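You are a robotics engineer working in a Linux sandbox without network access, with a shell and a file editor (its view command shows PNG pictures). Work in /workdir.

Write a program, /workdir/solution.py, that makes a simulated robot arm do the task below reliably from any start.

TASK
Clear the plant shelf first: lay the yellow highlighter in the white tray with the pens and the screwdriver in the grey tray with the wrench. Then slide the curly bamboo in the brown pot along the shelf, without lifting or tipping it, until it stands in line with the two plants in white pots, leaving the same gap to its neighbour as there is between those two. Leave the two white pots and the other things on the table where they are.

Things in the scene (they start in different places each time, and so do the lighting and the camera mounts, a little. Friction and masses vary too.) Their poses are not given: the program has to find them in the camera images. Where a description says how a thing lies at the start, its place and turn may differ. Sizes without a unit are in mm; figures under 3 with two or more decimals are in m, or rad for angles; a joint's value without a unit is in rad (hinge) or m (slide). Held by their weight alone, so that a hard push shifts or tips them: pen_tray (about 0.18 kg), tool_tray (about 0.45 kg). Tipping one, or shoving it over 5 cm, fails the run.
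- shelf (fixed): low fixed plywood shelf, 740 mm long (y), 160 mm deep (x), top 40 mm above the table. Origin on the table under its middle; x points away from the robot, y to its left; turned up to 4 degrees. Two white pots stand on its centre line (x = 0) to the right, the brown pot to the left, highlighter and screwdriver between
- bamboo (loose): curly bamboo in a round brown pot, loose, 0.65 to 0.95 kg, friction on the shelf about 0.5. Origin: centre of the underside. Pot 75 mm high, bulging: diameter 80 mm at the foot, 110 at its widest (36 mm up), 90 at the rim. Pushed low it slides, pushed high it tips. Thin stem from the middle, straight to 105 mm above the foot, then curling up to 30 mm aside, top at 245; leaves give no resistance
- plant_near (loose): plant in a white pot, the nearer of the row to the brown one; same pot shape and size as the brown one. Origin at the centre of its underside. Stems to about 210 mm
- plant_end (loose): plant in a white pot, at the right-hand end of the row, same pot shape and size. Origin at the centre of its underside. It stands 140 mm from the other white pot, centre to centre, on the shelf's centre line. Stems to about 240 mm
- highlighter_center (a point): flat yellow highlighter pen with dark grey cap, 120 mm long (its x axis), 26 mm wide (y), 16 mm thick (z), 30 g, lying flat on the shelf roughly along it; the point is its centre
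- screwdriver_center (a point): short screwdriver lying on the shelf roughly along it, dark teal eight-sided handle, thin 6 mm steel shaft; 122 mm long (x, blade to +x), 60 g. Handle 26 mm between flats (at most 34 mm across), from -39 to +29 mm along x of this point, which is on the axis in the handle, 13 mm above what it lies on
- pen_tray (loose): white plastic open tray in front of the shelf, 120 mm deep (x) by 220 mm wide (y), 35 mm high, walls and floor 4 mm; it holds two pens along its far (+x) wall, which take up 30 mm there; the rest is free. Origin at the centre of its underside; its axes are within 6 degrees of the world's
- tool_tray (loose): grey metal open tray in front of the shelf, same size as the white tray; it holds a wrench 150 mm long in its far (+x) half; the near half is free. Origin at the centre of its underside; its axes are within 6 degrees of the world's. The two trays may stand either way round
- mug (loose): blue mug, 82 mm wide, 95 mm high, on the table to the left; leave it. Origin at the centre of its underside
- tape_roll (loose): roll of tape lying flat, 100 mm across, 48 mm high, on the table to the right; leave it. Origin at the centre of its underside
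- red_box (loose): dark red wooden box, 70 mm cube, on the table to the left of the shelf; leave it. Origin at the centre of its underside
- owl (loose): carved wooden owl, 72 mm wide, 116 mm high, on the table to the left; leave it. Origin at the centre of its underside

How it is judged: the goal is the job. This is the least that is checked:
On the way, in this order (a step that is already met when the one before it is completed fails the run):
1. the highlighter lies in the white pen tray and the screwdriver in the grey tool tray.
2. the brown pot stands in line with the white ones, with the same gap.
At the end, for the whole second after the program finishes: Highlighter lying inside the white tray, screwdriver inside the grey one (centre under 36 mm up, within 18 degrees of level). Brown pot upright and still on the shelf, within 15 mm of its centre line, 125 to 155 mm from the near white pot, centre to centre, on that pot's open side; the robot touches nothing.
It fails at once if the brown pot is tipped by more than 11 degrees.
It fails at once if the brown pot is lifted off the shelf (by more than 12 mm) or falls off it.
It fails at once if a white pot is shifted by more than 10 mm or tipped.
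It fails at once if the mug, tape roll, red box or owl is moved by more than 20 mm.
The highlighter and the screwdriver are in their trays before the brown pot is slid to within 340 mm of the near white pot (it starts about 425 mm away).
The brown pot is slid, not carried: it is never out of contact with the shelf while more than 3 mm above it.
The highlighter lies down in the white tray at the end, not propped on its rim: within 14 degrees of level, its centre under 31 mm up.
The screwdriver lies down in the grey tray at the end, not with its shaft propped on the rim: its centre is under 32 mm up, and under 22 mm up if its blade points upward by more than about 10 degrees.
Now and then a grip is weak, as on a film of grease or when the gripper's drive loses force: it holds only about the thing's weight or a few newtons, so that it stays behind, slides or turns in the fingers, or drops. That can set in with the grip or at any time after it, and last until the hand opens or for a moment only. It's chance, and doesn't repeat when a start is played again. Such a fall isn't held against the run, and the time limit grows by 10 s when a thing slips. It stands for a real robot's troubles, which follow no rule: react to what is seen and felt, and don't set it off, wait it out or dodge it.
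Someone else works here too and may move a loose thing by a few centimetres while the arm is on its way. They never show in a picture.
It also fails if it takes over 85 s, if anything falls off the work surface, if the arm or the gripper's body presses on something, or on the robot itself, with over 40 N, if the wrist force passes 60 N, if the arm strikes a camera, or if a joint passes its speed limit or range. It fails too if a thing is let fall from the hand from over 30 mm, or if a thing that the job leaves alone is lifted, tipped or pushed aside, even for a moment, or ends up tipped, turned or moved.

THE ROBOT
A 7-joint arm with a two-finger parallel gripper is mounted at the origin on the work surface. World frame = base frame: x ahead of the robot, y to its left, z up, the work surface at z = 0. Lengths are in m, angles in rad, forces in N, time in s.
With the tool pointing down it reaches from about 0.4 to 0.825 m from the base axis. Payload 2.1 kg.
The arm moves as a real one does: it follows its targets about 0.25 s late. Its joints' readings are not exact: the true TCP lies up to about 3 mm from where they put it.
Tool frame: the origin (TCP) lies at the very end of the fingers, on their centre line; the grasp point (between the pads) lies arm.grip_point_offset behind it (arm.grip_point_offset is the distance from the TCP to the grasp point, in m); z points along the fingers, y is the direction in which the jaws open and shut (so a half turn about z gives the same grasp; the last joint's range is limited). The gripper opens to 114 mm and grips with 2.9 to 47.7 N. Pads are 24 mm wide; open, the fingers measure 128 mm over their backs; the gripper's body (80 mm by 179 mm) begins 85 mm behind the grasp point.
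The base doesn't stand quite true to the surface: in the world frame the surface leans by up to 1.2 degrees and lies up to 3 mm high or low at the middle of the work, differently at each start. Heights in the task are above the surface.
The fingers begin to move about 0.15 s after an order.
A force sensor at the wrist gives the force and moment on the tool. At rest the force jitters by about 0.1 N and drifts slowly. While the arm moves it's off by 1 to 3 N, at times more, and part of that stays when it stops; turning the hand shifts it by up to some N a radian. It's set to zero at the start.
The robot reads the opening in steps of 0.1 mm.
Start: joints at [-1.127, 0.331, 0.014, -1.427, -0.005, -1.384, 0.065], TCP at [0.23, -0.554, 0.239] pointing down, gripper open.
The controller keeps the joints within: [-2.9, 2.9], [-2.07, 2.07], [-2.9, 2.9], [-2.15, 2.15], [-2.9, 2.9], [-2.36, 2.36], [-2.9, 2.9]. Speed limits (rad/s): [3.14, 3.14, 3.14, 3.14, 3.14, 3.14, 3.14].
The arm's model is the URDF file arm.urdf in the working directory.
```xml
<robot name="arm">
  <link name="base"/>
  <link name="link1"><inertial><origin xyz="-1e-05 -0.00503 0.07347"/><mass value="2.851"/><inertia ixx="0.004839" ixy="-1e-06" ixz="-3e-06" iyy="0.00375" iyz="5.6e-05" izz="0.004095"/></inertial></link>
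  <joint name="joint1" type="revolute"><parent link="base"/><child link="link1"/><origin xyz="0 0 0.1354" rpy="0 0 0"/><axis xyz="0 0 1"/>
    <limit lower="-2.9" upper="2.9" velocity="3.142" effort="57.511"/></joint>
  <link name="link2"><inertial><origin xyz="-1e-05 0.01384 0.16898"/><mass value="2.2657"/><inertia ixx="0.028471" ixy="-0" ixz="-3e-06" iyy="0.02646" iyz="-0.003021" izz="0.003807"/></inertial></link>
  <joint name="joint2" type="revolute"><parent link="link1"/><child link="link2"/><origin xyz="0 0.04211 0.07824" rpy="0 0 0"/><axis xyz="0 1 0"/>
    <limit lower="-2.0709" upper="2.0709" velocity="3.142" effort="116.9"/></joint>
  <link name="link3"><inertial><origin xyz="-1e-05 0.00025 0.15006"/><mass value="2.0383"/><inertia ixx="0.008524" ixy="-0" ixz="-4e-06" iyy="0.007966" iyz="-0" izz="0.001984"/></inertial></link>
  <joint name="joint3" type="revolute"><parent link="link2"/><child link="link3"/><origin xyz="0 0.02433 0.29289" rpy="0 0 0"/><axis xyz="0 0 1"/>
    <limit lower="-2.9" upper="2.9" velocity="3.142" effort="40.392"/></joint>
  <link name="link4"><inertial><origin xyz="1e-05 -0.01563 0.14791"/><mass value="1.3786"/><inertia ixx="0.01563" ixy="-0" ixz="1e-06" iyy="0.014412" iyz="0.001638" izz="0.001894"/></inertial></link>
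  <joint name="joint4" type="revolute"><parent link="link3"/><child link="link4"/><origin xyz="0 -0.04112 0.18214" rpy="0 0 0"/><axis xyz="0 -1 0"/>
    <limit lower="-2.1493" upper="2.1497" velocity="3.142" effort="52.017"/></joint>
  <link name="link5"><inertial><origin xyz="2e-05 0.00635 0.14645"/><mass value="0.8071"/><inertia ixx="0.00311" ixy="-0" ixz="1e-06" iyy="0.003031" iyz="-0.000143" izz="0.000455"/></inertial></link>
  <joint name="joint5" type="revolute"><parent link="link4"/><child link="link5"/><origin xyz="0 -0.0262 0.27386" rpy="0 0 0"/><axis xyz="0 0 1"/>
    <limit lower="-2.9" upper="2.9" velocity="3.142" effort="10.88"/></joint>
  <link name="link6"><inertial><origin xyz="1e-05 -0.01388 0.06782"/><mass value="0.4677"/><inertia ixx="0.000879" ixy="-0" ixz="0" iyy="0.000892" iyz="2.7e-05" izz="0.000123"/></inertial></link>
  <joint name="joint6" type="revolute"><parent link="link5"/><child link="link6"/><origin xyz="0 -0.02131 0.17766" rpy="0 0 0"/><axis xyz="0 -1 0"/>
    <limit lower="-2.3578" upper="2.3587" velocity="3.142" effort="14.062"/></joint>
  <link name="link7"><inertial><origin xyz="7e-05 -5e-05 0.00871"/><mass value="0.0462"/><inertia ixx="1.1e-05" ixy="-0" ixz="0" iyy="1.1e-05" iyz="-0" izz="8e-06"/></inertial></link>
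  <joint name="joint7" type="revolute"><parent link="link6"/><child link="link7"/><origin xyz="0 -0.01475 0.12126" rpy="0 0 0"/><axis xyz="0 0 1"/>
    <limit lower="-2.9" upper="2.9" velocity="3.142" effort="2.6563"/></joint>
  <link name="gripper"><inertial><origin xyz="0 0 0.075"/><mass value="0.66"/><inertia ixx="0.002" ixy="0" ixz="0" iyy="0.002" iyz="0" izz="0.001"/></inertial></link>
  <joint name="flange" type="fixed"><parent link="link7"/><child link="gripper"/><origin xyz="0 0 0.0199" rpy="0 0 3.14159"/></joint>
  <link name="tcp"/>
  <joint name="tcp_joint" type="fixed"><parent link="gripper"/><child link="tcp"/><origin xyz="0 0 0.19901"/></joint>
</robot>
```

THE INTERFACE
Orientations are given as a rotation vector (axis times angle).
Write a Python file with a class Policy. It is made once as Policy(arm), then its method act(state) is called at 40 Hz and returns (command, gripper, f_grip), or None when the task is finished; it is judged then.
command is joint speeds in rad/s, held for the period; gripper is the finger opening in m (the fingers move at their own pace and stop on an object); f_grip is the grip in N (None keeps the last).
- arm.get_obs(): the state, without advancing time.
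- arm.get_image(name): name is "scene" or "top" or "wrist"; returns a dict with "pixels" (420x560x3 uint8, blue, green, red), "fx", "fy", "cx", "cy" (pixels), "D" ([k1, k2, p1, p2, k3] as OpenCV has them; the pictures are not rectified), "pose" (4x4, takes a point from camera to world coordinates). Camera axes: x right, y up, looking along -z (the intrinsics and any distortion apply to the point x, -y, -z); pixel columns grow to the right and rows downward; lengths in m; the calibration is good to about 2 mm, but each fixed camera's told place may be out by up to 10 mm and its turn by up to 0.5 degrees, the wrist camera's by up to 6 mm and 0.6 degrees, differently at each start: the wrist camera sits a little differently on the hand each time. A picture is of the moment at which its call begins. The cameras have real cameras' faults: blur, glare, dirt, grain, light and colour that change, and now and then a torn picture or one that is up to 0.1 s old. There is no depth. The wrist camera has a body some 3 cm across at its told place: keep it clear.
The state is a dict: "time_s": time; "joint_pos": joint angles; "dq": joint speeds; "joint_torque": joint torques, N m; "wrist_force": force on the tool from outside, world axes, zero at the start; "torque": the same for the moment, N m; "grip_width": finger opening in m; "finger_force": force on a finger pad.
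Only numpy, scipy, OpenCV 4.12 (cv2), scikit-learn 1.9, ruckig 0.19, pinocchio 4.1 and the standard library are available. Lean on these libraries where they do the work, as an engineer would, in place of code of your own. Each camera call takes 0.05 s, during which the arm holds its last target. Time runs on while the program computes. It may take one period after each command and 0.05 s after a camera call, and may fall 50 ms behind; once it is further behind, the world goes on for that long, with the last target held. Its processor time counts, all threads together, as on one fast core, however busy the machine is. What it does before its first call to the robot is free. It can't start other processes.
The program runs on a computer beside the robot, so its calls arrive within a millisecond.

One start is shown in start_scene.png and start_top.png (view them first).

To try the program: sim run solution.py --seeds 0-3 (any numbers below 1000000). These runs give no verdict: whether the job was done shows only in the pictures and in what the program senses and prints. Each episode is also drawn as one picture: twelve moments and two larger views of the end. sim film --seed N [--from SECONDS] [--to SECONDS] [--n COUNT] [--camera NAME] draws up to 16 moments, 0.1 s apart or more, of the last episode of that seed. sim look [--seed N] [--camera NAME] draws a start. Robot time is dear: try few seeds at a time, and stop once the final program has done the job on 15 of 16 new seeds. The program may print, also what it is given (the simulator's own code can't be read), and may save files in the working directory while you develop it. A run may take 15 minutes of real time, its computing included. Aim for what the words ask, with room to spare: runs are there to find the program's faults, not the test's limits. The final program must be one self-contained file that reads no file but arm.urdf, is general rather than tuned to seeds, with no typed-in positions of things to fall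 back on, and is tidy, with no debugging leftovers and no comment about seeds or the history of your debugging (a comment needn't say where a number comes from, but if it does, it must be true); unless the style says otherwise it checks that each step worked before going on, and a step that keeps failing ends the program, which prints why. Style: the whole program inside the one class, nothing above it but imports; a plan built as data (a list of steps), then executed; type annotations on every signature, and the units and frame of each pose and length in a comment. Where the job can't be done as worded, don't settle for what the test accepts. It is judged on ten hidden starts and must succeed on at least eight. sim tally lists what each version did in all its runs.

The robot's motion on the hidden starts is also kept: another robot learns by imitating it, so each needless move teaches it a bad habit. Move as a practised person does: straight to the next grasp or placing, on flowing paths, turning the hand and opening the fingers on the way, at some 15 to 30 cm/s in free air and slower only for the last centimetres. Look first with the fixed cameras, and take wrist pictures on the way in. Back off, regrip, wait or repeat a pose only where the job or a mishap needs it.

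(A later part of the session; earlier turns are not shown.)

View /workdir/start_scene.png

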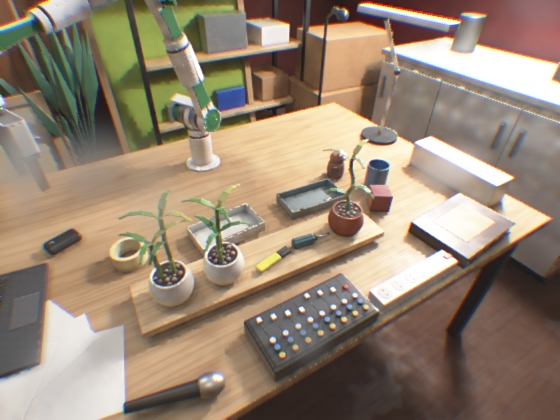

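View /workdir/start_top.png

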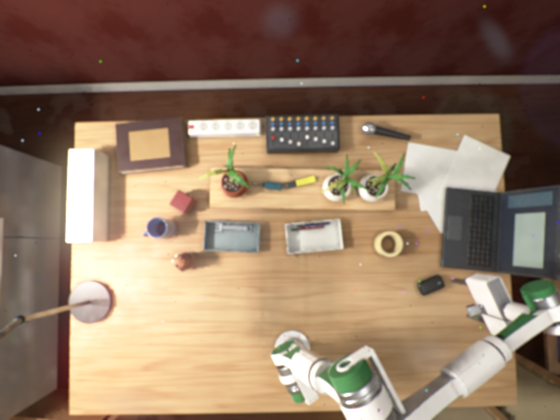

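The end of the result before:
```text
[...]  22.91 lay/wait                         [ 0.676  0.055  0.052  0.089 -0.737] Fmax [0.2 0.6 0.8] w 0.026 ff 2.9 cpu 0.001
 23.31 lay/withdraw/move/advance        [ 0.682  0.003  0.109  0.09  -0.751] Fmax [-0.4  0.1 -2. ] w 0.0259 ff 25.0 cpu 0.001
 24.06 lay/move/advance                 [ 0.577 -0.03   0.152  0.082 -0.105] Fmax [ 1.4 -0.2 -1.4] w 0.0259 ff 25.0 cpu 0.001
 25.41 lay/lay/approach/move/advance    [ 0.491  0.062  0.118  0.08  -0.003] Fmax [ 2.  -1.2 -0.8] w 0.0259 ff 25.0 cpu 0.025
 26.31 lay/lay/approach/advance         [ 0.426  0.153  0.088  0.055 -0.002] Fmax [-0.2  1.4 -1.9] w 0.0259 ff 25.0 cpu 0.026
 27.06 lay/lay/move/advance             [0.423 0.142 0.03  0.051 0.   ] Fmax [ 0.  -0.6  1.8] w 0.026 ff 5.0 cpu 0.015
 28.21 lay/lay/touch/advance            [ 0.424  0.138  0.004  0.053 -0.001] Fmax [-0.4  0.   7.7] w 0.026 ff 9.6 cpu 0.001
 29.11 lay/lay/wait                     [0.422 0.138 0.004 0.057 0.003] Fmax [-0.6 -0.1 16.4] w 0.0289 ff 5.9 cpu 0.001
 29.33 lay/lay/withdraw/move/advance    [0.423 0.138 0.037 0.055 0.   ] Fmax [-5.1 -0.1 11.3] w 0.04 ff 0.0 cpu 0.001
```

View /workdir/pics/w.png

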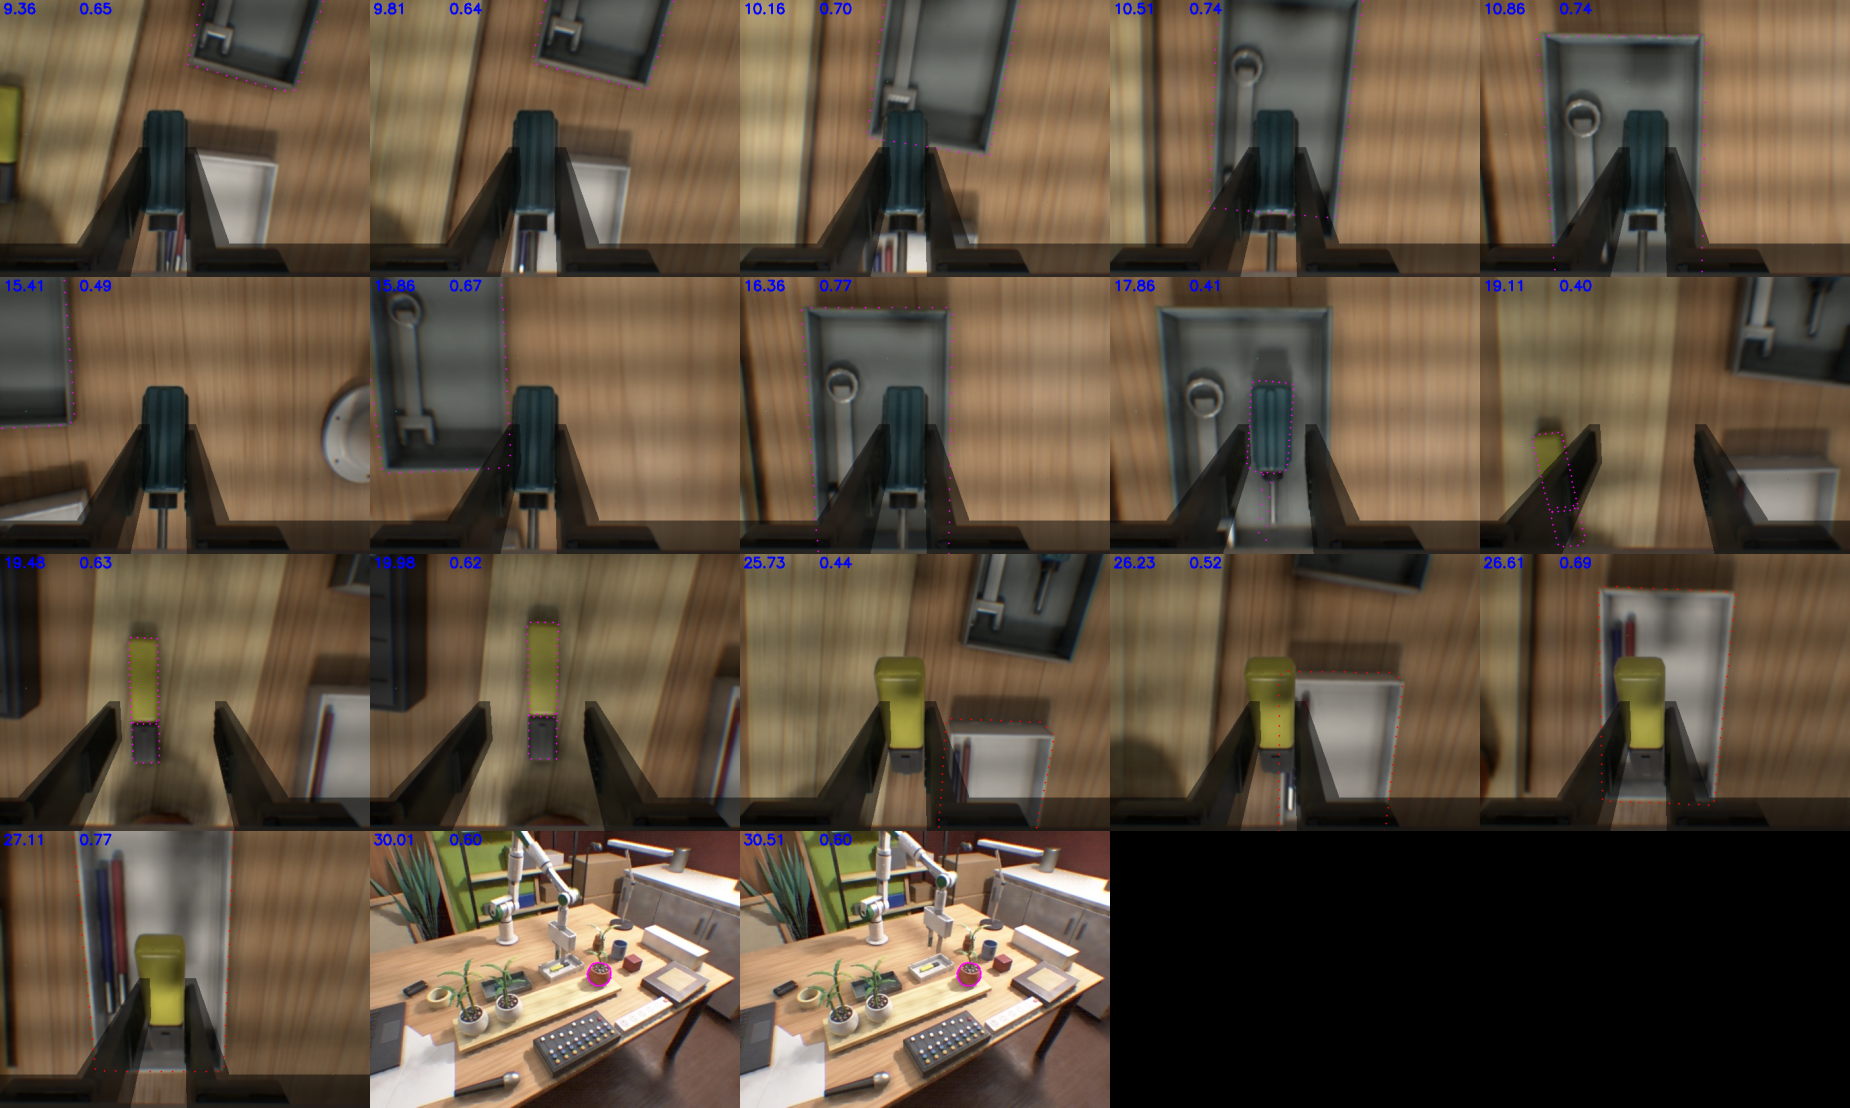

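```bash
cd /workdir; python - <<'E'
from ed import edit
edit([('''        yield from self.touch(flat, self.EASE_OFF)
''','''        yield from self.touch(flat, self.EASE_OFF)
        if self.actual()[2] > flat[2] + self.SLOW_ZONE:  # an end met the floor first: the item has swung unseen
            self.grip = self.LIGHT_GRIP
            yield from self.wait(lambda: False, 0.3)
            yield from self.touch(flat, self.EASE_OFF)
'''),
('''np.median([past["wrist_force"][2] for past in self.history])
            stalled''','''self.unloaded()
            stalled'''),
('''unloaded = np.median([past["wrist_force"][2] for past in self.history])''','unloaded = self.unloaded()'),
('''    def check_hand(''','''    def unloaded(self) -> float:
        """The upward force (N, world z) that the wrist has lately read while touching nothing."""
        return float(np.percentile([past["wrist_force"][2] for past in self.history], 30))

    def check_hand('''),
])
E
python an.py $(grep -o 'data/r_.*' r4.txt | tail -1) m | grep -E "bamboo|pen_" | cut -c1-110
```

```text
0 0.15 scene loc bamboo [0.614 0.161 0.04  0.    0.   ] 0.57 1.00 tcp [ 0.231 -0.552  0.234]
1 0.30 top loc bamboo [0.616 0.16  0.04  0.    0.   ] 0.52 1.00 tcp [ 0.231 -0.552  0.234]
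0 0.15 scene loc pen_tray [0.402 0.154 0.    0.112 0.   ] 0.36 1.00 tcp [ 0.231 -0.552  0.234]
1 0.30 top loc pen_tray [ 0.432  0.123  0.    -0.112  0.   ] 0.64 1.00 tcp [ 0.231 -0.552  0.234]
32 25.38 wrist loc pen_tray [ 0.433  0.084  0.    -0.043  0.   ] 0.34 0.70 tcp [ 0.508 -0.032  0.147]
33 25.63 wrist loc pen_tray [ 0.434  0.129  0.    -0.029  0.   ] 0.48 0.52 tcp [ 0.493 -0.032  0.145]
34 25.76 wrist loc pen_tray [ 0.435  0.129  0.    -0.057  0.   ] 0.51 0.50 tcp [ 0.489 -0.028  0.139]
35 26.01 wrist loc pen_tray [ 0.438  0.129  0.    -0.085  0.   ] 0.47 0.39 tcp [0.47  0.015 0.126]
36 26.26 wrist loc pen_tray [ 0.436  0.136  0.    -0.113  0.   ] 0.59 0.62 tcp [0.45  0.079 0.12 ]
37 26.38 wrist loc pen_tray [ 0.435  0.134  0.    -0.113  0.   ] 0.60 0.72 tcp [0.44  0.106 0.117]
38 26.63 wrist loc pen_tray [ 0.432  0.135  0.    -0.085  0.   ] 0.53 0.78 tcp [0.425 0.136 0.099]
40 29.56 scene loc bamboo [0.597 0.173 0.04  0.    0.   ] 0.59 1.00 tcp [0.415 0.134 0.05 ]
41 29.78 scene loc bamboo [0.598 0.172 0.04  0.    0.   ] 0.58 1.00 tcp [0.415 0.135 0.088]
42 30.03 scene loc bamboo [0.598 0.172 0.04  0.    0.   ] 0.58 1.00 tcp [0.424 0.143 0.116]
43 30.28 scene loc bamboo [0.598 0.172 0.04  0.    0.   ] 0.58 1.00 tcp [0.437 0.173 0.127]
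44 30.53 scene loc bamboo [0.597 0.173 0.04  0.    0.   ] 0.61 1.00 tcp [0.451 0.204 0.133]
45 30.78 wrist loc bamboo [0.596 0.193 0.037 0.    0.   ] 0.33 0.61 tcp [0.477 0.228 0.132]
46 30.83 scene loc bamboo [0.598 0.172 0.04  0.    0.   ] 0.62 1.00 tcp [0.486 0.231 0.13 ]
47 31.08 wrist loc bamboo [0.6   0.172 0.037 0.    0.   ] 0.44 0.95 tcp [0.534 0.243 0.122]
48 31.13 scene loc bamboo [0.596 0.173 0.04  0.    0.   ] 0.60 1.00 tcp [0.544 0.245 0.12 ]
49 31.38 wrist loc bamboo [0.602 0.177 0.037 0.    0.   ] 0.48 0.98 tcp [0.582 0.247 0.107]
50 32.16 scene loc bamboo [0.598 0.172 0.04  0.    0.   ] 0.55 1.00 tcp [0.596 0.236 0.063]
51 32.38 scene loc bamboo [0.599 0.17  0.04  0.    0.   ] 0.54 1.00 tcp [0.597 0.223 0.063]
52 32.63 scene loc bamboo [0.601 0.145 0.04  0.    0.   ] 0.55 1.00 tcp [0.6   0.196 0.063]
53 32.88 scene loc bamboo [0.605 0.111 0.04  0.    0.   ] 0.54 1.00 tcp [0.603 0.163 0.063]
54 33.13 scene loc bamboo [0.605 0.079 0.04  0.    0.   ] 0.53 1.00 tcp [0.605 0.13  0.064]
55 33.38 scene loc bamboo [0.607 0.047 0.04  0.    0.   ] 0.53 1.00 tcp [0.607 0.098 0.064]
56 33.63 scene loc bamboo [0.61  0.015 0.04  0.    0.   ] 0.52 1.00 tcp [0.61  0.066 0.064]
57 33.88 scene loc bamboo [ 0.611 -0.016  0.04   0.     0.   ] 0.54 1.00 tcp [0.612 0.033 0.064]
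58 34.13 scene loc bamboo [ 0.616 -0.05   0.04   0.     0.   ] 0.54 1.00 tcp [0.615 0.001 0.064]
59 34.38 scene loc bamboo [ 0.613 -0.079  0.04   0.     0.   ] 0.55 1.00 tcp [ 0.617 -0.029  0.064]
60 34.63 scene loc bamboo [ 0.615 -0.091  0.04   0.     0.   ] 0.56 1.00 tcp [ 0.618 -0.042  0.064]
61 35.63 scene loc bamboo [ 0.615 -0.095  0.04   0.     0.   ] 0.58 1.00 tcp [ 0.618 -0.013  0.111]
```

```bash
cd /workdir; python an.py $(grep -o 'data/r_.*' r4.txt | tail -1) p | cut -c1-135 | head -40; sim film --seed 22 --from 5 --to 26 --n 16 --camera scene
```

```text
  0.00 survey                           [ 0.231 -0.552  0.234  0.394 -0.008] Fmax [0. 0. 0.] w 0.1136 ff 0.0 cpu 0.362
  0.48 pick/approach/skirt_plants/move/advance [ 0.44  -0.212  0.195  0.197  0.105] Fmax [-1.9 -1.1 -0.2] w 0.066 ff 0.0 cpu 0.004
  2.41 pick/approach/move/advance       [ 0.522 -0.116  0.169  0.155  0.131] Fmax [-1.4  1.6  0.3] w 0.066 ff 0.0 cpu 0.015
  2.98 pick/approach/advance            [ 0.63  -0.105  0.091  0.109  0.147] Fmax [-1.   1.3  0.2] w 0.066 ff 0.0 cpu 0.02
  3.63 pick/touch/advance               [ 0.635 -0.108  0.039  0.161  0.15 ] Fmax [-0.8  1.3  4.3] w 0.066 ff 2.4 cpu 0.001
  4.83 pick/wait                        [ 0.635 -0.109  0.039  0.168  0.151] Fmax [-2.4  1.3  9. ] w 0.0259 ff 27.3 cpu 0.001
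  5.36 lay/move/advance                 [ 0.637 -0.108  0.047  0.153  0.778] Fmax [-0.2  0.2  3.7] w 0.026 ff 2.9 cpu 0.005
  6.71 lay/wait                         [ 0.636 -0.108  0.049  0.157  0.889] Fmax [-0.8 -0.7  0.3] w 0.026 ff 2.9 cpu 0.001
  7.13 lay/withdraw/move/advance        [ 0.623 -0.024  0.112  0.162  0.9  ] Fmax [-1.4 -0.4 -1. ] w 0.0259 ff 25.0 cpu 0.001
  7.98 lay/move/advance                 [0.507 0.011 0.147 0.165 0.248] Fmax [-1.5 -0.1  1.9] w 0.0259 ff 25.0 cpu 0.001
  9.33 lay/lay/approach/move/advance    [ 0.452 -0.085  0.112  0.084  0.149] Fmax [ 1.   1.8 -1.1] w 0.0259 ff 25.0 cpu 0.024
 10.21 lay/lay/approach/advance         [ 0.41  -0.184  0.052  0.006  0.151] Fmax [-1.9 -1.1  0. ] w 0.0259 ff 25.0 cpu 0.024
 10.83 lay/lay/touch/advance            [ 0.411 -0.179  0.026  0.013  0.147] Fmax [-0.8 -1.  -1.6] w 0.0259 ff 25.0 cpu 0.022
 11.03 lay/move/advance                 [ 0.409 -0.179  0.03   0.01   0.773] Fmax [-0.7  3.7 12.6] w 0.026 ff 2.9 cpu 0.001
 12.36 lay/wait                         [ 0.409 -0.18   0.033  0.008  0.885] Fmax [-1.5 -0.3  0.2] w 0.026 ff 2.9 cpu 0.0
 12.76 lay/withdraw/move/advance        [ 0.407 -0.082  0.111  0.017  0.901] Fmax [-0.7 -1.2 -1.2] w 0.0259 ff 25.0 cpu 0.001
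 13.68 lay/move/advance                 [ 0.297 -0.043  0.146  0.008  0.245] Fmax [-0.6  1.9  0.1] w 0.0259 ff 25.0 cpu 0.001
 15.03 lay/lay/approach/move/advance    [ 0.333 -0.093  0.118  0.025  0.14 ] Fmax [-2.1 -0.3  0.5] w 0.0259 ff 25.0 cpu 0.016
 15.81 lay/lay/approach/advance         [ 0.408 -0.18   0.05   0.034  0.149] Fmax [-2.7  0.3  0.4] w 0.0259 ff 25.0 cpu 0.017
 16.71 lay/lay/touch/advance            [ 0.408 -0.18   0.02   0.035  0.148] Fmax [-1.3  0.9  3.7] w 0.0259 ff 25.0 cpu 0.001
 17.01 lay/lay/wait                     [ 0.41  -0.18   0.019  0.042  0.149] Fmax [-2.   1.6 10.2] w 0.0288 ff 0.0 cpu 0.001
 17.23 lay/lay/withdraw/move/advance    [ 0.407 -0.176  0.041  0.035  0.149] Fmax [-1.2  1.2  0.2] w 0.04 ff 0.0 cpu 0.0
 17.73 pick/approach/move/advance       [ 0.514 -0.056  0.121  0.126  0.069] Fmax [-2.8 -1.1  0.2] w 0.066 ff 0.0 cpu 0.019
 18.81 pick/approach/advance            [0.608 0.049 0.087 0.173 0.   ] Fmax [-1.1 -1.4  0.2] w 0.066 ff 0.0 cpu 0.019
 19.73 pick/touch/advance               [ 0.606  0.054  0.037  0.168 -0.   ] Fmax [-0.3  0.8  6.4] w 0.066 ff 4.2 cpu 0.001
 20.93 pick/wait                        [0.604 0.053 0.037 0.167 0.   ] Fmax [-5.2 -0.2  9.5] w 0.0259 ff 25.7 cpu 0.0
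 21.46 lay/move/advance                 [ 0.606  0.049  0.044  0.168 -0.622] Fmax [-2.6 -0.5  2.5] w 0.026 ff 2.9 cpu 0.005
 22.81 lay/wait                         [ 0.607  0.053  0.046  0.168 -0.736] Fmax [-0.9  0.5  1.1] w 0.026 ff 2.9 cpu 0.001
 23.21 lay/withdraw/move/advance        [ 0.616  0.     0.104  0.17  -0.751] Fmax [-1.8  1.3  0.2] w 0.0259 ff 25.0 cpu 0.001
 23.96 lay/move/advance                 [ 0.514 -0.031  0.147  0.167 -0.105] Fmax [-2.1 -0.4  0.4] w 0.0259 ff 25.0 cpu 0.001
 25.31 lay/lay/approach/move/advance    [ 0.464  0.033  0.124  0.069 -0.003] Fmax [-1.7  1.   0.8] w 0.0259 ff 25.0 cpu 0.021
 26.06 lay/lay/approach/advance         [ 0.423  0.14   0.086 -0.058 -0.004] Fmax [-0.4  2.4 -1.3] w 0.0259 ff 25.0 cpu 0.025
 26.71 lay/lay/move/advance             [ 0.418  0.141  0.024 -0.085 -0.   ] Fmax [-0.6  0.3  2.2] w 0.026 ff 5.0 cpu 0.001
 27.91 lay/lay/touch/advance            [ 0.417  0.136  0.002 -0.085  0.   ] Fmax [-0.4 -0.3  2. ] w 0.026 ff 5.0 cpu 0.001
 28.66 lay/lay/wait                     [ 0.418  0.136  0.002 -0.08   0.001] Fmax [-3.1 -0.5 19.5] w 0.0289 ff 3.5 cpu 0.0
 28.88 lay/lay/withdraw/move/advance    [ 0.414  0.134  0.035 -0.088  0.003] Fmax [ 0.5 -0.6  4.7] w 0.04 ff 0.0 cpu 0.001
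 29.46 slide/skirt_plants/move/advance  [ 0.437  0.173  0.127 -0.036  0.181] Fmax [-1.4  1.   0.9] w 0.066 ff 0.0 cpu 0.023
 30.31 slide/move/advance               [0.596 0.239 0.063 0.081 0.621] Fmax [-2.  -0.6 -0.1] w 0.066 ff 0.0 cpu 0.018
 32.08 slide/push/move/advance          [0.614 0.01  0.064 0.078 0.62 ] Fmax [-1.8  2.7  0.6] w 0.066 ff 1.2 cpu 0.012
 34.03 slide/push/advance               [ 0.618 -0.044  0.064  0.074  0.62 ] Fmax [-0.7  3.   2. ] w 0.066 ff 1.4 cpu 0.011
picture: /workdir/pics/part_0_22.png
```

View /workdir/pics/part_0_22.png

```bash
cd /workdir; cat solution.py; awk 'length>120' solution.py | wc -l
```

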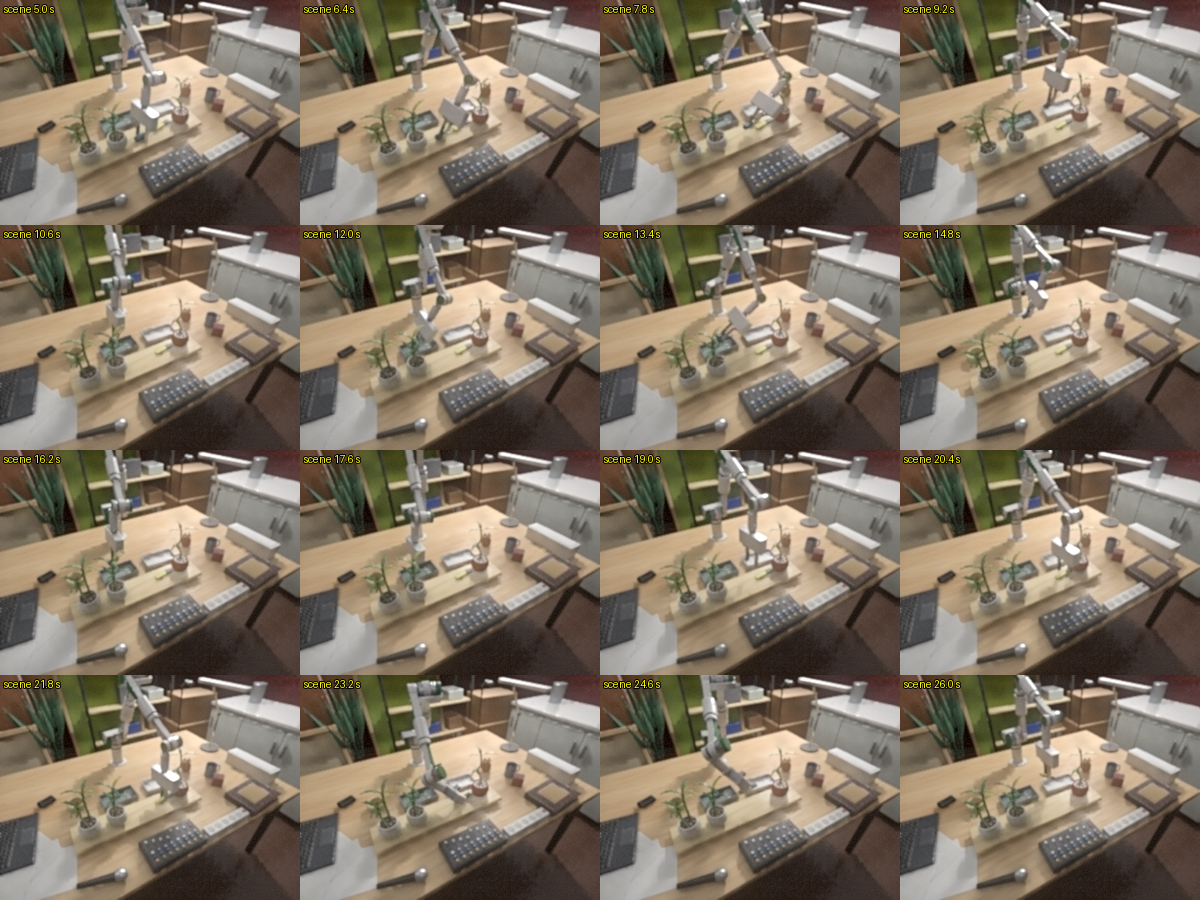

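```text
from collections import deque
from collections.abc import Callable, Generator, Iterable, Sequence
from dataclasses import dataclass, field
from itertools import combinations, permutations, product
from typing import Any

import cv2
import numpy as np
import pinocchio as pin
import ruckig
from numpy.lib.stride_tricks import sliding_window_view
from scipy.optimize import lsq_linear


class Policy:
    """Stows the highlighter and the screwdriver, then slides the bamboo into the row of pots.

    Units are m, rad, s and N, and positions are in the world frame, unless a comment says otherwise.
    A thing's pose is [x, y, z, yaw, pitch] of its own frame, as the task describes that frame.
    A hand pose is [x, y, z, yaw, lean] of the TCP. At zero yaw and lean the fingers point down, the
    jaws open along x and the camera is on the -y side; lean tips the hand back, away from that side.
    """

    Command = tuple[np.ndarray, float, float]  # joint speeds (rad/s), opening (m), grip (N)
    Motion = Generator[Command, None, None]

    class Mishap(Exception):
        """A step did not work; the message says why."""

    @dataclass
    class Step:
        name: str
        action: Callable[..., "Policy.Motion"]
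        args: tuple[str, ...] = ()
        back: int = 0  # how many steps to go back when this one fails

    @dataclass
    class Part:
        """A convex piece of a thing, told from its surroundings by colour."""
        points: np.ndarray  # m, the thing's frame
        tint: tuple[float, float, float]  # weights on log blue, green, red; higher inside the piece
        samples: int  # points taken along its outline
        shiny: bool = False  # it may show brighter or darker than its surroundings

    @dataclass
    class View:
        pixels: np.ndarray  # blue, green, red, and 255 where the hand does not hide the scene
        matrix: np.ndarray  # intrinsics, pixels
        distortion: np.ndarray
        axes: np.ndarray  # turns world vectors into OpenCV's camera frame
        eye: np.ndarray  # m, world
        tcp: np.ndarray  # 4x4, tool to world, when the picture was taken

    @dataclass
    class Match:
        pose: np.ndarray  # thing's pose, world
        score: float  # mean contrast along the part of the outline that is in view, at most 1
        seen: float  # share of the outline that is in view

    @dataclass
    class Hold:
        """How an item sits in the fingers."""
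        item: str
        lean: float  # rad, the hand's lean when it was picked up
        facing: float  # +1 if the item's x points to the back of the hand, else -1
        rise: float  # m, the item's centre above the TCP
        area: np.ndarray  # where it showed in the wrist picture when it was gripped
        gripped: tuple[float, float]  # its slide and pitch at that moment
        offset: np.ndarray | float = 0.0  # pixels, from where the camera's told pose puts it to that area
        slide: float = 0.0  # m, the item's centre along its own axis from the TCP, toward the back of the hand
        pitch: float = 0.0  # rad, the item's pitch in the world
        sightings: list[tuple[float, float]] = field(default_factory=list)  # slide and pitch in each picture

    PERIOD = 0.025  # s
    LOOK_EVERY = 0.225  # s between pictures on the move
    TRIES = 5  # failures of one step that end the program
    JOINT_RANGE = np.array([2.9, 2.07, 2.9, 2.15, 2.9, 2.36, 2.9]) - 0.04  # rad, either way
    START_JOINTS = np.array([-1.127, 0.331, 0.014, -1.427, -0.005, -1.384, 0.065])  # rad
    JOINT_SPEED = 2.6  # rad/s
    WORK_AREA = ((0.30, 0.84), (-0.54, 0.54))  # m, world x and y: the table ahead, within reach

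    SHELF_TOP, SHELF_DEPTH = 0.040, 0.160  # m
    TRAY_SIZE, TRAY_WALL = np.array([0.120, 0.220, 0.035]), 0.004  # m, tray frame
    POT_RADIUS, POT_SPACING, POT_START = 0.055, 0.140, 0.425  # m; the last two centre to centre
    POTS = ("bamboo", "plant_near", "plant_end")
    TRAY_OF = {"highlighter": "pen_tray", "screwdriver": "tool_tray"}
    ITEM_WIDTH = 0.026  # m, of either item
    AXIS_HEIGHT = {"highlighter": 0.008, "screwdriver": 0.013}  # m above what it lies on
    ENDS = {"highlighter": (-0.060, 0.060), "screwdriver": (-0.039, 0.083)}  # m, own x
    OWN_COLOUR = {"highlighter": 0.5, "screwdriver": 0.68}  # share of its tint that no background has
    FREE_UP_TO = {"pen_tray": 0.026, "tool_tray": 0.020}  # m, tray x: far edge of the free floor
    LAY_AT = {"pen_tray": -0.015, "tool_tray": -0.018}  # m, tray x

    FREE_SPEED, DESCENT_SPEED, TOUCH_SPEED, PUSH_SPEED = 0.28, 0.16, 0.024, 0.13  # m/s
    PAD_HALF = 0.012  # m, half a finger's width along tool x
    WIDE, OPEN = 0.110, 0.066  # m, finger opening to search; to pick and to cradle the pot
    GRIP, LIGHT_GRIP = 25.0, 5.0  # N
    TOUCH_FORCE, BUMP_FORCE = 3.0, 30.0  # N
    DRAW_FORCE = (4.0, 12.0)  # N, least and most pressure on an item that is drawn along
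    HOVER, CARRY, LOOKOUT = 0.075, 0.125, 0.25  # m: TCP above a grasp; above the table; likewise
    PUSH_LEAN, PUSH_HEIGHT = 0.62, 0.026  # rad; m, TCP above the shelf
    SLOW_ZONE = 0.009  # m above the expected contact, where a descent slows to a touch
    EASE_OFF = 0.003  # m, rise of the target that ends a touch
    TIGHT = 0.004  # m, least clearance for a finger beside a wall
    SWUNG = 0.1  # rad, pitch of a held item beyond which it is laid down end first
    POT_TOLERANCE = 0.009  # m, miss of the bamboo's place that is put right
    MIN_SCORE = 0.3  # outline contrast below which a thing counts as not seen

    def __init__(self, arm: Any) -> None:
        cv2.setNumThreads(1)
        self.arm = arm
        self.model = pin.buildModelFromUrdf("arm.urdf")
        self.data = self.model.createData()
        self.tcp_id = self.model.getFrameId("tcp")
        self.parts = self.build_parts()
        self.state: dict[str, Any] = {}

        self.generator = ruckig.Ruckig(5, self.PERIOD)
        self.path, self.path_out = ruckig.InputParameter(5), ruckig.OutputParameter(5)
        self.path.max_acceleration = [0.8, 0.8, 0.8, 2.5, 2.5]  # m/s^2 and rad/s^2, as a hand pose
        self.path.max_jerk = [6.0, 6.0, 6.0, 15.0, 15.0]
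        self.joints = self.START_JOINTS.copy()  # rad, the controller's present target
        self.clock = self.next_look = 0.0  # s: the time the path has reached; the next picture
        self.opening, self.grip = self.WIDE, self.GRIP
        self.history: deque[dict[str, Any]] = deque(maxlen=20)  # the last periods' states

        self.poses: dict[str, np.ndarray] = {}  # thing's pose, world
        self.glimpses: dict[str, np.ndarray] = {}  # thing's pose, world, in the last wrist picture
        self.sighted: dict[str, float] = {}  # s, when each pose was last confirmed
        self.camera_shift = 0.0  # m, the wrist camera's place to the right of its told one
        self.blade_evidence = 0.03  # outline contrast in favour of the screwdriver's present direction
        self.scene_xy: dict[str, np.ndarray] = {}  # m, world as the scene camera has it
        self.first_fits: dict[str, list[Policy.Match]] = {}  # in the first scene and top pictures
        self.top_to_scene = np.zeros(2)  # m, world x and y: scene minus top camera
        self.scene_errors: dict[str, np.ndarray] = {}  # m, world x and y: true minus scene camera, by witness
        self.touches: list[np.ndarray] = []  # m, world: the table's plane under each touch of the shelf
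        self.plane = np.zeros(3)  # table height (m) amid the work area, slopes along world x and y
        self.hold: Policy.Hold | None = None
        self.strayed: set[str] = set()  # items that no longer lie as they were first found
        self.lost: set[str] = set()  # items that must be searched for
        self.program = self.execute()

    def act(self, state: dict[str, Any]) -> Command | None:
        self.state = state
        self.history.append(state)
        return next(self.program, None)

    # ------------------------------------------------------------------ vision

    def build_parts(self) -> dict[str, list[Part]]:
        def box(*spans: Sequence[float]) -> np.ndarray:
            return np.array(list(product(*spans)))

        def lathe(profile: Iterable[tuple[float, float]], sides: int) -> np.ndarray:
            """Rings about z, from (height, radius) pairs in m."""
            angles = (np.arange(sides) + 0.5) * 2 * np.pi / sides
            return np.array([(r * np.cos(a), r * np.sin(a), z) for z, r in profile for a in angles])

        pot = lathe([(0, 0.040), (0.017, 0.051), (0.036, 0.055), (0.056, 0.052), (0.075, 0.045)], 24)
        mouth = lathe([(0.075, 0.039)], 32)
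        shaft = lathe([(0.031, 0.004), (0.081, 0.004)], 4)[:, ::-1]
        depth, width, height = self.TRAY_SIZE
        tray = [self.Part(box((-depth / 2, depth / 2), (-width / 2, width / 2), (0, height)), (5, 0, -5), 64)]
        white_pot = [self.Part(pot, (6, 0, -6), 40), self.Part(mouth, (0, -2, 0), 16)]
        return {
            "highlighter": [
                self.Part(box((-0.059, 0.019), (-0.012, 0.012), (-0.004, 0.007)), (-2.5, 5, -2.5), 36),
                self.Part(box((0.021, 0.059), (-0.012, 0.012), (-0.004, 0.007)), (0.5, -1, -1), 18)],
            "screwdriver": [
                self.Part(lathe([(-0.038, 0.0155), (0.022, 0.0155)], 8)[:, ::-1], (1, 3, -4.3), 40),
                self.Part(shaft, (4, 0, -4), 10), self.Part(shaft, (0, 3, 0), 10, shiny=True)],
            "bamboo": [self.Part(pot, (0, -5, 5), 80)],
            "white_mouth": [self.Part(mouth, (0, -1.5, 0), 64)],
            "plant_near": white_pot, "plant_end": white_pot, "pen_tray": tray, "tool_tray": tray}

    def look(self, camera: str, frames: int = 1) -> View:
        """Takes a picture, or the median of several, with the hand blanked out of a wrist picture."""
        state = self.arm.get_obs()
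        shots = [self.arm.get_image(camera) for _ in range(frames)]
        shot = shots[0]
        colour = np.sort([s["pixels"] for s in shots], axis=0)[frames // 2] if frames > 1 else shot["pixels"]
        view = self.View(
            cv2.cvtColor(colour, cv2.COLOR_BGR2BGRA),
            np.array([[shot["fx"], 0, shot["cx"]], [0, shot["fy"], shot["cy"]], [0, 0, 1]]),
            np.asarray(shot["D"], float), (shot["pose"][:3, :3] * [1, -1, -1]).T, shot["pose"][:3, 3],
            self.forward(state["joint_pos"]))
        self.state = self.arm.get_obs()
        self.next_look = state["time_s"] + self.LOOK_EVERY
        if camera == "wrist":
            view.eye = view.eye + self.camera_shift * view.axes[0]
            inner = state["grip_width"] / 2 - 0.001
            # m, tool frame, with a margin: one finger, and the carriage it rides on
            finger = [(x, inner + y, z) for x in (-0.014, 0.014)
                      for y, z in ((0, 0.001), (0.007, 0.001), (0, -0.095), (0.014, -0.095))]
            carriage = list(product((-0.04, 0.011), (inner, 0.09), (-0.092,)))
            clear = np.full(colour.shape[:2], 255, np.uint8)
            for piece, side in product((finger, carriage), (1, -1)):
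                points = (np.array(piece) * [1, side, 1]) @ view.tcp[:3, :3].T + view.tcp[:3, 3]
                rays = (points - view.eye) @ view.axes.T @ view.matrix.T
                cv2.fillConvexPoly(clear, cv2.convexHull(np.int32(rays[:, :2] / rays[:, 2:])), 0)
            view.pixels[..., 3] = clear
        return view

    @staticmethod
    def rectify(view: View, centre: np.ndarray, half: np.ndarray, cell: float) -> np.ndarray:
        """The picture on a level grid, [y, x, channel], `half` cells of `cell` m around a world point."""
        corner = centre - view.eye - np.r_[half * cell, 0]
        to_ray = view.axes @ np.column_stack([(cell, 0, 0), (0, cell, 0), corner])
        maps = cv2.initUndistortRectifyMap(view.matrix, view.distortion, np.linalg.inv(to_ray), np.eye(3),
                                           tuple(int(n) for n in 2 * half + 1), cv2.CV_32FC1)
        blur = 0.45 * cell * view.matrix[0, 0] / np.linalg.norm(centre - view.eye)  # pixels
        pixels = cv2.GaussianBlur(view.pixels, (0, 0), blur) if blur > 0.7 else view.pixels
        return cv2.remap(pixels, *maps, cv2.INTER_LINEAR).astype(np.float32)

    @staticmethod
    def log_colours(view: View, patch: np.ndarray) -> np.ndarray:
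        """Log blue, green and red of a patch of a view, floored against grain; NaN where it is hidden."""
        logs = np.log(patch[..., :3] + 4 + 0.08 * view.pixels[::16, ::16, :3].mean(dtype=np.float32))
        logs[patch[..., 3] < 250] = np.nan
        return logs

    @staticmethod
    def outline(part: Part, pose: np.ndarray, eye: np.ndarray, level: float) -> tuple[np.ndarray, np.ndarray]:
        """Points (m, world x and y) and outward normals of a silhouette cast from `eye` on z = `level`."""
        rays = part.points @ pin.rpy.rpyToMatrix(0.0, pose[4], pose[3]).T + pose[:3] - eye
        flat = eye[:2] + rays[:, :2] * (level - eye[2]) / rays[:, 2:]
        hull = cv2.convexHull(flat.astype(np.float32))[:, 0].astype(float)
        edges = np.roll(hull, -1, axis=0) - hull
        lengths = np.linalg.norm(edges, axis=1) + 1e-9
        ends = np.cumsum(lengths)
        along = (np.arange(part.samples) + 0.5) * ends[-1] / part.samples
        index = np.searchsorted(ends, along)
        tangents = edges[index] / lengths[index, None]
        points = hull[index] + tangents * (along - ends[index] + lengths[index])[:, None]
        return points, tangents[:, ::-1] * [1, -1]

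    def scan(self, view: View, name: str, guesses: Sequence[np.ndarray], reach: Sequence[float],
             cell: float) -> tuple[np.ndarray, np.ndarray]:
        """Outline contrast and share in view, [guess, y, x], of poses shifted by up to `reach` (m).

        The shifts are steps of `cell` (m) in the level plane through the middle of the first guess.
        """
        parts = self.parts[name]
        centre = guesses[0][:3] + [0, 0, parts[0].points[:, 2].mean()]
        gap = max(1.2 * cell, 1.2 * np.linalg.norm(centre - view.eye) / view.matrix[0, 0], 0.002)  # m
        probes = []  # cells from the centre, [part][guess, inside or outside, sample, x and y]
        for part in parts:
            lines = [self.outline(part, guess, view.eye, centre[2]) for guess in guesses]
            spots = np.array([(points - gap * normals, points + gap * normals) for points, normals in lines])
            probes.append(np.rint((spots - centre[:2]) / cell).astype(int))
        border = np.max([np.abs(p).max(axis=(0, 1, 2)) for p in probes], axis=0)
        steps = np.rint(np.array(reach) / cell).astype(int)
        logs = self.log_colours(view, self.rectify(view, centre, border + steps, cell))
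        shape = (2 * steps[1] + 1, 2 * steps[0] + 1)
        score, seen = np.zeros((2, len(guesses), *shape), np.float32)
        for part, probe in zip(parts, probes):
            windows = sliding_window_view(logs @ np.float32(part.tint), shape)
            for k, (inside, outside) in enumerate(probe + border):
< truncated lines 259-773 >
..., or until it feels something and eases off `ease` (m); says if so."""
        bottom, heights = contact[2] - 0.013, [self.actual()[2]]
        goal, deadline = np.r_[contact[:2], bottom - 0.008, contact[3:]], self.state["time_s"] + 4.0
        while heights[-1] > bottom and self.state["time_s"] < deadline:
            yield from self.advance(goal, self.DESCENT_SPEED, sink=self.TOUCH_SPEED)
            heights.append(self.actual()[2])
            rise = self.state["wrist_force"][2] - self.unloaded()
            stalled = heights[-2] - heights[-1] < 0.6 * self.TOUCH_SPEED * self.PERIOD
            if rise > self.TOUCH_FORCE * (1 if stalled else 3):
                self.halt(np.r_[goal[:2], heights[-1] + ease, goal[3:]])
                return True
        self.halt(np.r_[goal[:2], heights[-1], goal[3:]])
        return False

    # ------------------------------------------------------------------- steps

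    def survey(self) -> Motion:
        views = [self.look("scene", 3), self.look("top", 3)]
        self.find_pots(views)
        self.find_items(views)
        self.find_trays(views)
        self.align_cameras(views[0])
        yield self.tick(self.planned(), self.FREE_SPEED)

    def look_from(self, hand: np.ndarray, item: str) -> Generator[Command, None, bool]:
        """Goes to a hand pose and looks for a stray item, and at the trays; says whether it was found."""
        yield from self.skirt_plants(hand)
        yield from self.move(lambda: hand, self.FREE_SPEED)
        yield from self.arrive(0.004)
        view = self.look("wrist")
        for tray in self.TRAY_OF.values():
            self.track(tray, view)
        return self.find_stray(item, view)

    def search(self, item: str) -> Motion:
        """Finds an item that got away: from just above where it was lost, if need be from higher up."""
        self.opening = self.WIDE
        self.strayed.add(item)
        yield from self.withdraw(self.CARRY, 0.04)
        last, tray = self.poses[item][:2], self.poses[self.TRAY_OF[item]][:2]
        stations = [np.r_[last, self.CARRY, self.planned()[3:]]]
        stations += [np.r_[last + shift * (tray - last) / np.hypot(*(tray - last)), self.LOOKOUT, 0, 0]
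                     for shift in (0, 0.12, -0.06)]
        for station in stations:
            if (yield from self.look_from(station, item)):
                # Walls hide and mislead from the side, so anything below the shelf is judged from above it.
                above = self.grasp(item)[0]
                above[2] = self.table(above) + self.CARRY - 0.02
                if self.off_shelf(above[:2]) < -0.015 or (yield from self.look_from(above, item)):
                    self.lost.discard(item)
                    return
        raise self.Mishap(f"the {item} is nowhere in sight")

    def draw_clear(self, item: str) -> Motion:
        """Draws an item away from a wall under the shut fingertips, to make room for a finger."""
        hand, _, room = self.grasp(item)
        centre, across = self.poses[item][:2], self.heading(hand[3])

        def gain(way: float) -> float:
            """Room for the fingers after a pull (m, across the item) that stays on this side of every wall."""
            stages = [self.poses[item] + np.r_[part * way * across, 0, 0, 0] for part in np.linspace(0.1, 1, 10)]
            if any(self.spans_edge(item, pose) for pose in stages):
                return -np.inf
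            return min(self.finger_room(stages[-1][:2], hand[3])[0], 0.012) - 0.01 * abs(way)

        pull = max(np.linspace(-0.03, 0.03, 15), key=gain)
        if gain(pull) < room + 0.002:
            return
        top = hand + np.r_[centre + np.sign(pull) * 0.002 * across - hand[:2], 2 * self.AXIS_HEIGHT[item], 0, 0]
        self.opening = 0.0
        self.lost.add(item)
        yield from self.move(lambda: np.r_[top[:2], self.planned()[2], top[3:]], self.FREE_SPEED, 0.002)
        yield from self.wait(lambda: self.state["grip_width"] < 0.03, 1.0)
        yield from self.move(lambda: np.r_[top[:2], self.table(top) + self.SHELF_TOP + 0.006, top[3:]],
                             self.DESCENT_SPEED, 0.004)
        unloaded = self.unloaded()
        if (yield from self.touch(top, -0.001)):
            goal = self.planned() + np.r_[1.4 * pull * across, 0, 0, 0]
            deadline = self.state["time_s"] + 2.5
            while np.hypot(*(goal - self.actual())[:2]) > 0.003 and self.state["time_s"] < deadline:
                press = self.state["wrist_force"][2] - unloaded
                goal[2] += 0.001 * (press - np.clip(press, *self.DRAW_FORCE)) * self.PERIOD  # m/s per N
                yield from self.advance(goal, 1.5 * self.TOUCH_SPEED, sink=self.TOUCH_SPEED)
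        yield from self.search(item)

    def pick(self, item: str) -> Motion:
        if item in self.lost:
            yield from self.search(item)
            if not self.is_stowed(item) and self.grasp(item)[2] < self.TIGHT:
                yield from self.draw_clear(item)
        if self.hold or self.is_stowed(item):
            return
        hand, self.opening, room = self.grasp(item)
        self.lost.add(item)  # until it is in the fingers
        if room < 0 and self.poses[item][4] == 0:
            raise self.Mishap(f"there is no room for a finger beside the {item}")

        def watch() -> None:
            nonlocal hand
            self.track(item, self.look("wrist"))
            hand, self.opening, _ = self.grasp(item)

        def is_gripped() -> bool:
            """Among walls the width must be exact, as a little more means that a wall is pinched too."""
            width = self.state["grip_width"]
            widths = (self.ITEM_WIDTH, 2 * self.AXIS_HEIGHT[item])
            return (width > self.history[-2]["grip_width"] - 0.0005
                    and min(abs(width - own) for own in widths) < (0.0022 if among_walls else 0.006))

        among_walls = self.off_shelf(hand[:2]) > -0.015 and item in self.strayed
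        slow_zone = max(self.SLOW_ZONE, among_walls * (self.table(hand) + self.SHELF_TOP + 0.004 - hand[2]))
        yield from self.approach(item, lambda: hand.copy(), slow_zone, watch)
        felt = yield from self.touch(hand, self.EASE_OFF)
        if self.actual()[2] > hand[2] + 0.018:
            raise self.Mishap(f"a finger landed on something beside the {item}")
        level = self.poses[item][2]  # m, world height of its centre
        if felt and item not in self.strayed:
            level = self.actual()[2] - self.PAD_HALF * abs(np.sin(hand[4])) + self.AXIS_HEIGHT[item]
            self.note_touch(self.actual())
        opened, self.opening, self.grip = self.opening, 0.0, self.GRIP
        yield from self.wait(is_gripped, 1.0)
        if not is_gripped():
            width, self.opening = self.state["grip_width"], opened
            yield from self.wait(lambda: self.state["grip_width"] > min(width + 0.008, opened - 0.001), 0.6)
            raise self.Mishap(f"the fingers closed to {width * 1000:.0f} mm, which is not the {item}'s width")
        self.lost.discard(item)
        self.take_hold(item, hand[4], level - self.actual()[2])

    def lay(self, item: str) -> Motion:
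        if not self.hold:
            return
        tray = self.TRAY_OF[item]
        yield from self.withdraw(self.CARRY, 0.04)

        def contact() -> np.ndarray:
            return self.laying(self.hold.pitch if abs(self.hold.pitch) > self.SWUNG else 0.0)

        def watch() -> None:
            view = self.look("wrist")
            self.track(tray, view)
            self.track_in_hand(view)

        yield from self.approach(tray, contact, self.SLOW_ZONE, watch)
        if abs(self.hold.pitch) > self.SWUNG:
            # Stand the low end on the floor and let the item swing level between slack pads.
            yield from self.move(contact, 2 * self.TOUCH_SPEED)
            self.grip = self.LIGHT_GRIP
            for pitch in np.linspace(self.hold.pitch, 0, 6)[1:-1]:
                yield from self.move(lambda: self.laying(pitch), 2 * self.TOUCH_SPEED, 0.005)
        flat = self.laying(0.0)
        yield from self.touch(flat, self.EASE_OFF)
        if self.actual()[2] > flat[2] + self.SLOW_ZONE:  # an end met the floor first: the item has swung unseen
            self.grip = self.LIGHT_GRIP
            yield from self.wait(lambda: False, 0.3)
            yield from self.touch(flat, self.EASE_OFF)
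        if self.actual()[2] > flat[2] + 0.018:
            self.grip = self.GRIP
            raise self.Mishap(f"the {item} did not get down into the {tray}")
        hold, self.hold = self.hold, None
        xy = flat[:2] + hold.slide * self.heading(flat[3] + np.pi / 2)
        self.poses[item] = np.r_[xy, self.actual()[2] + hold.rise, flat[3] + hold.facing * np.pi / 2, 0]
        self.lost.add(item)  # until it is seen in the tray
        width = self.state["grip_width"]
        self.opening = max(width, 0.026) + 0.014
        yield from self.wait(lambda: self.state["grip_width"] > width + 0.005, 0.8)
        yield from self.withdraw(self.CARRY, 0.035)
        self.opening = self.OPEN
        view = self.look("wrist")
        found = self.orient(view, item, self.locate(view, item, self.poses[item], 0.03))
        self.poses[item] = found.pose
        if found.score < self.MIN_SCORE or not self.is_stowed(item):
            raise self.Mishap(f"the {item} is not seen lying in the {tray}")
        self.lost.discard(item)

    def slide(self) -> Motion:
        """Pushes the pot low down, cradled between the open fingertips, with the hand leaning off the stem."""
        # m, from the pot's centre back to the TCP when both fingertips touch it
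        seat = np.sqrt(self.POT_RADIUS ** 2 - self.OPEN ** 2 / 4) + self.PAD_HALF * np.cos(self.PUSH_LEAN)

        def way_left() -> np.ndarray:
            return self.from_scene(self.row_place()) - self.poses["bamboo"][:2]

        def behind(gap: float, lift: float = 0.0) -> np.ndarray:
            """The hand pose `gap` (m) short of the pot and `lift` (m) above the height of the push."""
            yaw = np.arctan2(way_left()[0], -way_left()[1])
            if abs(yaw) > 0.9:
                raise self.Mishap("the bamboo is beside or past its place, where a push cannot bring it back")
            pose = self.pushing(self.poses["bamboo"][:2] + (seat + gap) * self.heading(yaw + np.pi / 2), yaw)
            return pose + [0, 0, lift, 0, 0]

        def watch() -> None:
            near = np.hypot(*(self.actual() - behind(0.0))[:2]) < 0.14
            if near:
                self.track("bamboo", self.look("wrist"))
            if self.state["time_s"] - self.sighted.get("bamboo", 0.0) > 0.5:
                self.spot_bamboo(("scene",) if near else ("scene", "top"), 0.06)

        self.opening, self.grip = self.OPEN, self.GRIP
        yield from self.withdraw(self.CARRY, 0.04)
        self.spot_bamboo(("scene", "top"), 0.06)
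        if np.hypot(*way_left()) > self.POT_TOLERANCE:
            yield from self.skirt_plants(behind(0.035, 0.04), watch)
            yield from self.move(lambda: behind(0.035, 0.04), self.FREE_SPEED, 0.035, watch)
            yield from self.move(lambda: behind(0.018), self.DESCENT_SPEED, 0.008, watch)
            nudge = behind(-min(0.015, np.hypot(*way_left())))
            yield from self.move(lambda: nudge, self.PUSH_SPEED / 2, 0.008)
            yield from self.push(nudge, seat)
            yield from self.withdraw(self.CARRY, 0.0005)
            yield from self.arrive(0.015)
        if not self.spot_bamboo(("scene", "top"), 0.06, frames=3):
            raise self.Mishap("the fixed cameras do not show the bamboo")
        if np.hypot(*way_left()) > self.POT_TOLERANCE:
            raise self.Mishap(f"the bamboo stands {np.hypot(*way_left()) * 1000:.0f} mm from its place")
        print(f"The bamboo stands {np.hypot(*way_left()) * 1000:.1f} mm from its place.")

    def push(self, start: np.ndarray, seat: float) -> Motion:
        """Pushes from a hand pose until the scene camera shows the pot, `seat` (m) ahead of the TCP, in its place."""
        back = seat * self.heading(start[3] + np.pi / 2)
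        offsets = [self.from_scene(back)]  # m, world x and y: the TCP less the scene camera's pot

        def finish() -> np.ndarray:
            return self.pushing(self.row_place() + np.median(offsets[-5:], axis=0), start[3])

        def watch() -> None:
            tcp = self.actual()[:2]
            self.poses["bamboo"][:2] = tcp - back
            if self.spot_bamboo(("scene",), 0.036) and np.hypot(*(tcp - start[:2])) > 0.02:
                offsets.append(tcp - self.scene_xy["bamboo"])
            if np.hypot(*(np.median(offsets[-5:], axis=0) - offsets[0])) > 0.025:
                raise self.Mishap("the bamboo is not between the fingertips")

        yield from self.move(finish, self.PUSH_SPEED, 0.025, watch)
        deadline = self.state["time_s"] + 1.5
        while np.hypot(*(finish() - self.actual())[:2]) > 0.003 and self.state["time_s"] < deadline:
            yield from self.advance(finish(), self.PUSH_SPEED / 2, watch)

    # -------------------------------------------------------------------- plan

    def plan(self) -> list[Step]:
        """The item nearer to the hand is cleared first, and the pot is slid last."""
        steps = []
        for item in sorted(self.TRAY_OF, key=lambda name: np.hypot(*(self.poses[name] - self.actual())[:2])):
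            steps += [self.Step(f"pick up the {item}", self.pick, (item,)),
                      self.Step(f"lay the {item} in the {self.TRAY_OF[item]}", self.lay, (item,), back=1)]
        return steps + [self.Step("slide the bamboo into the row", self.slide)]

    def run(self, steps: Sequence[Step]) -> Generator[Command, None, bool]:
        """Carries out the steps, each of which checks its own outcome; says whether all of them worked."""
        failures, index = [0] * len(steps), 0
        while index < len(steps):
            step = steps[index]
            try:
                yield from step.action(*step.args)
                index += 1
            except self.Mishap as mishap:
                failures[index] += 1
                print(f"{self.state['time_s']:.1f} s: could not {step.name}: {mishap}.")
                if failures[index] >= self.TRIES:
                    print(f"Giving up after {self.TRIES} tries to {step.name}.")
                    return False
                index -= step.back
        return True

    def execute(self) -> Motion:
        # The controller's first target is the stated start; the readings are a few mrad off that.
        if np.abs(self.state["joint_pos"] - self.joints).max() > 0.015:
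            self.joints = np.array(self.state["joint_pos"])
        self.halt(self.hand_pose(self.forward(self.joints)))
        if (yield from self.run([self.Step("survey the table", self.survey)])) and (yield from self.run(self.plan())):
            print("The shelf is cleared and the bamboo is in line.")
0
```

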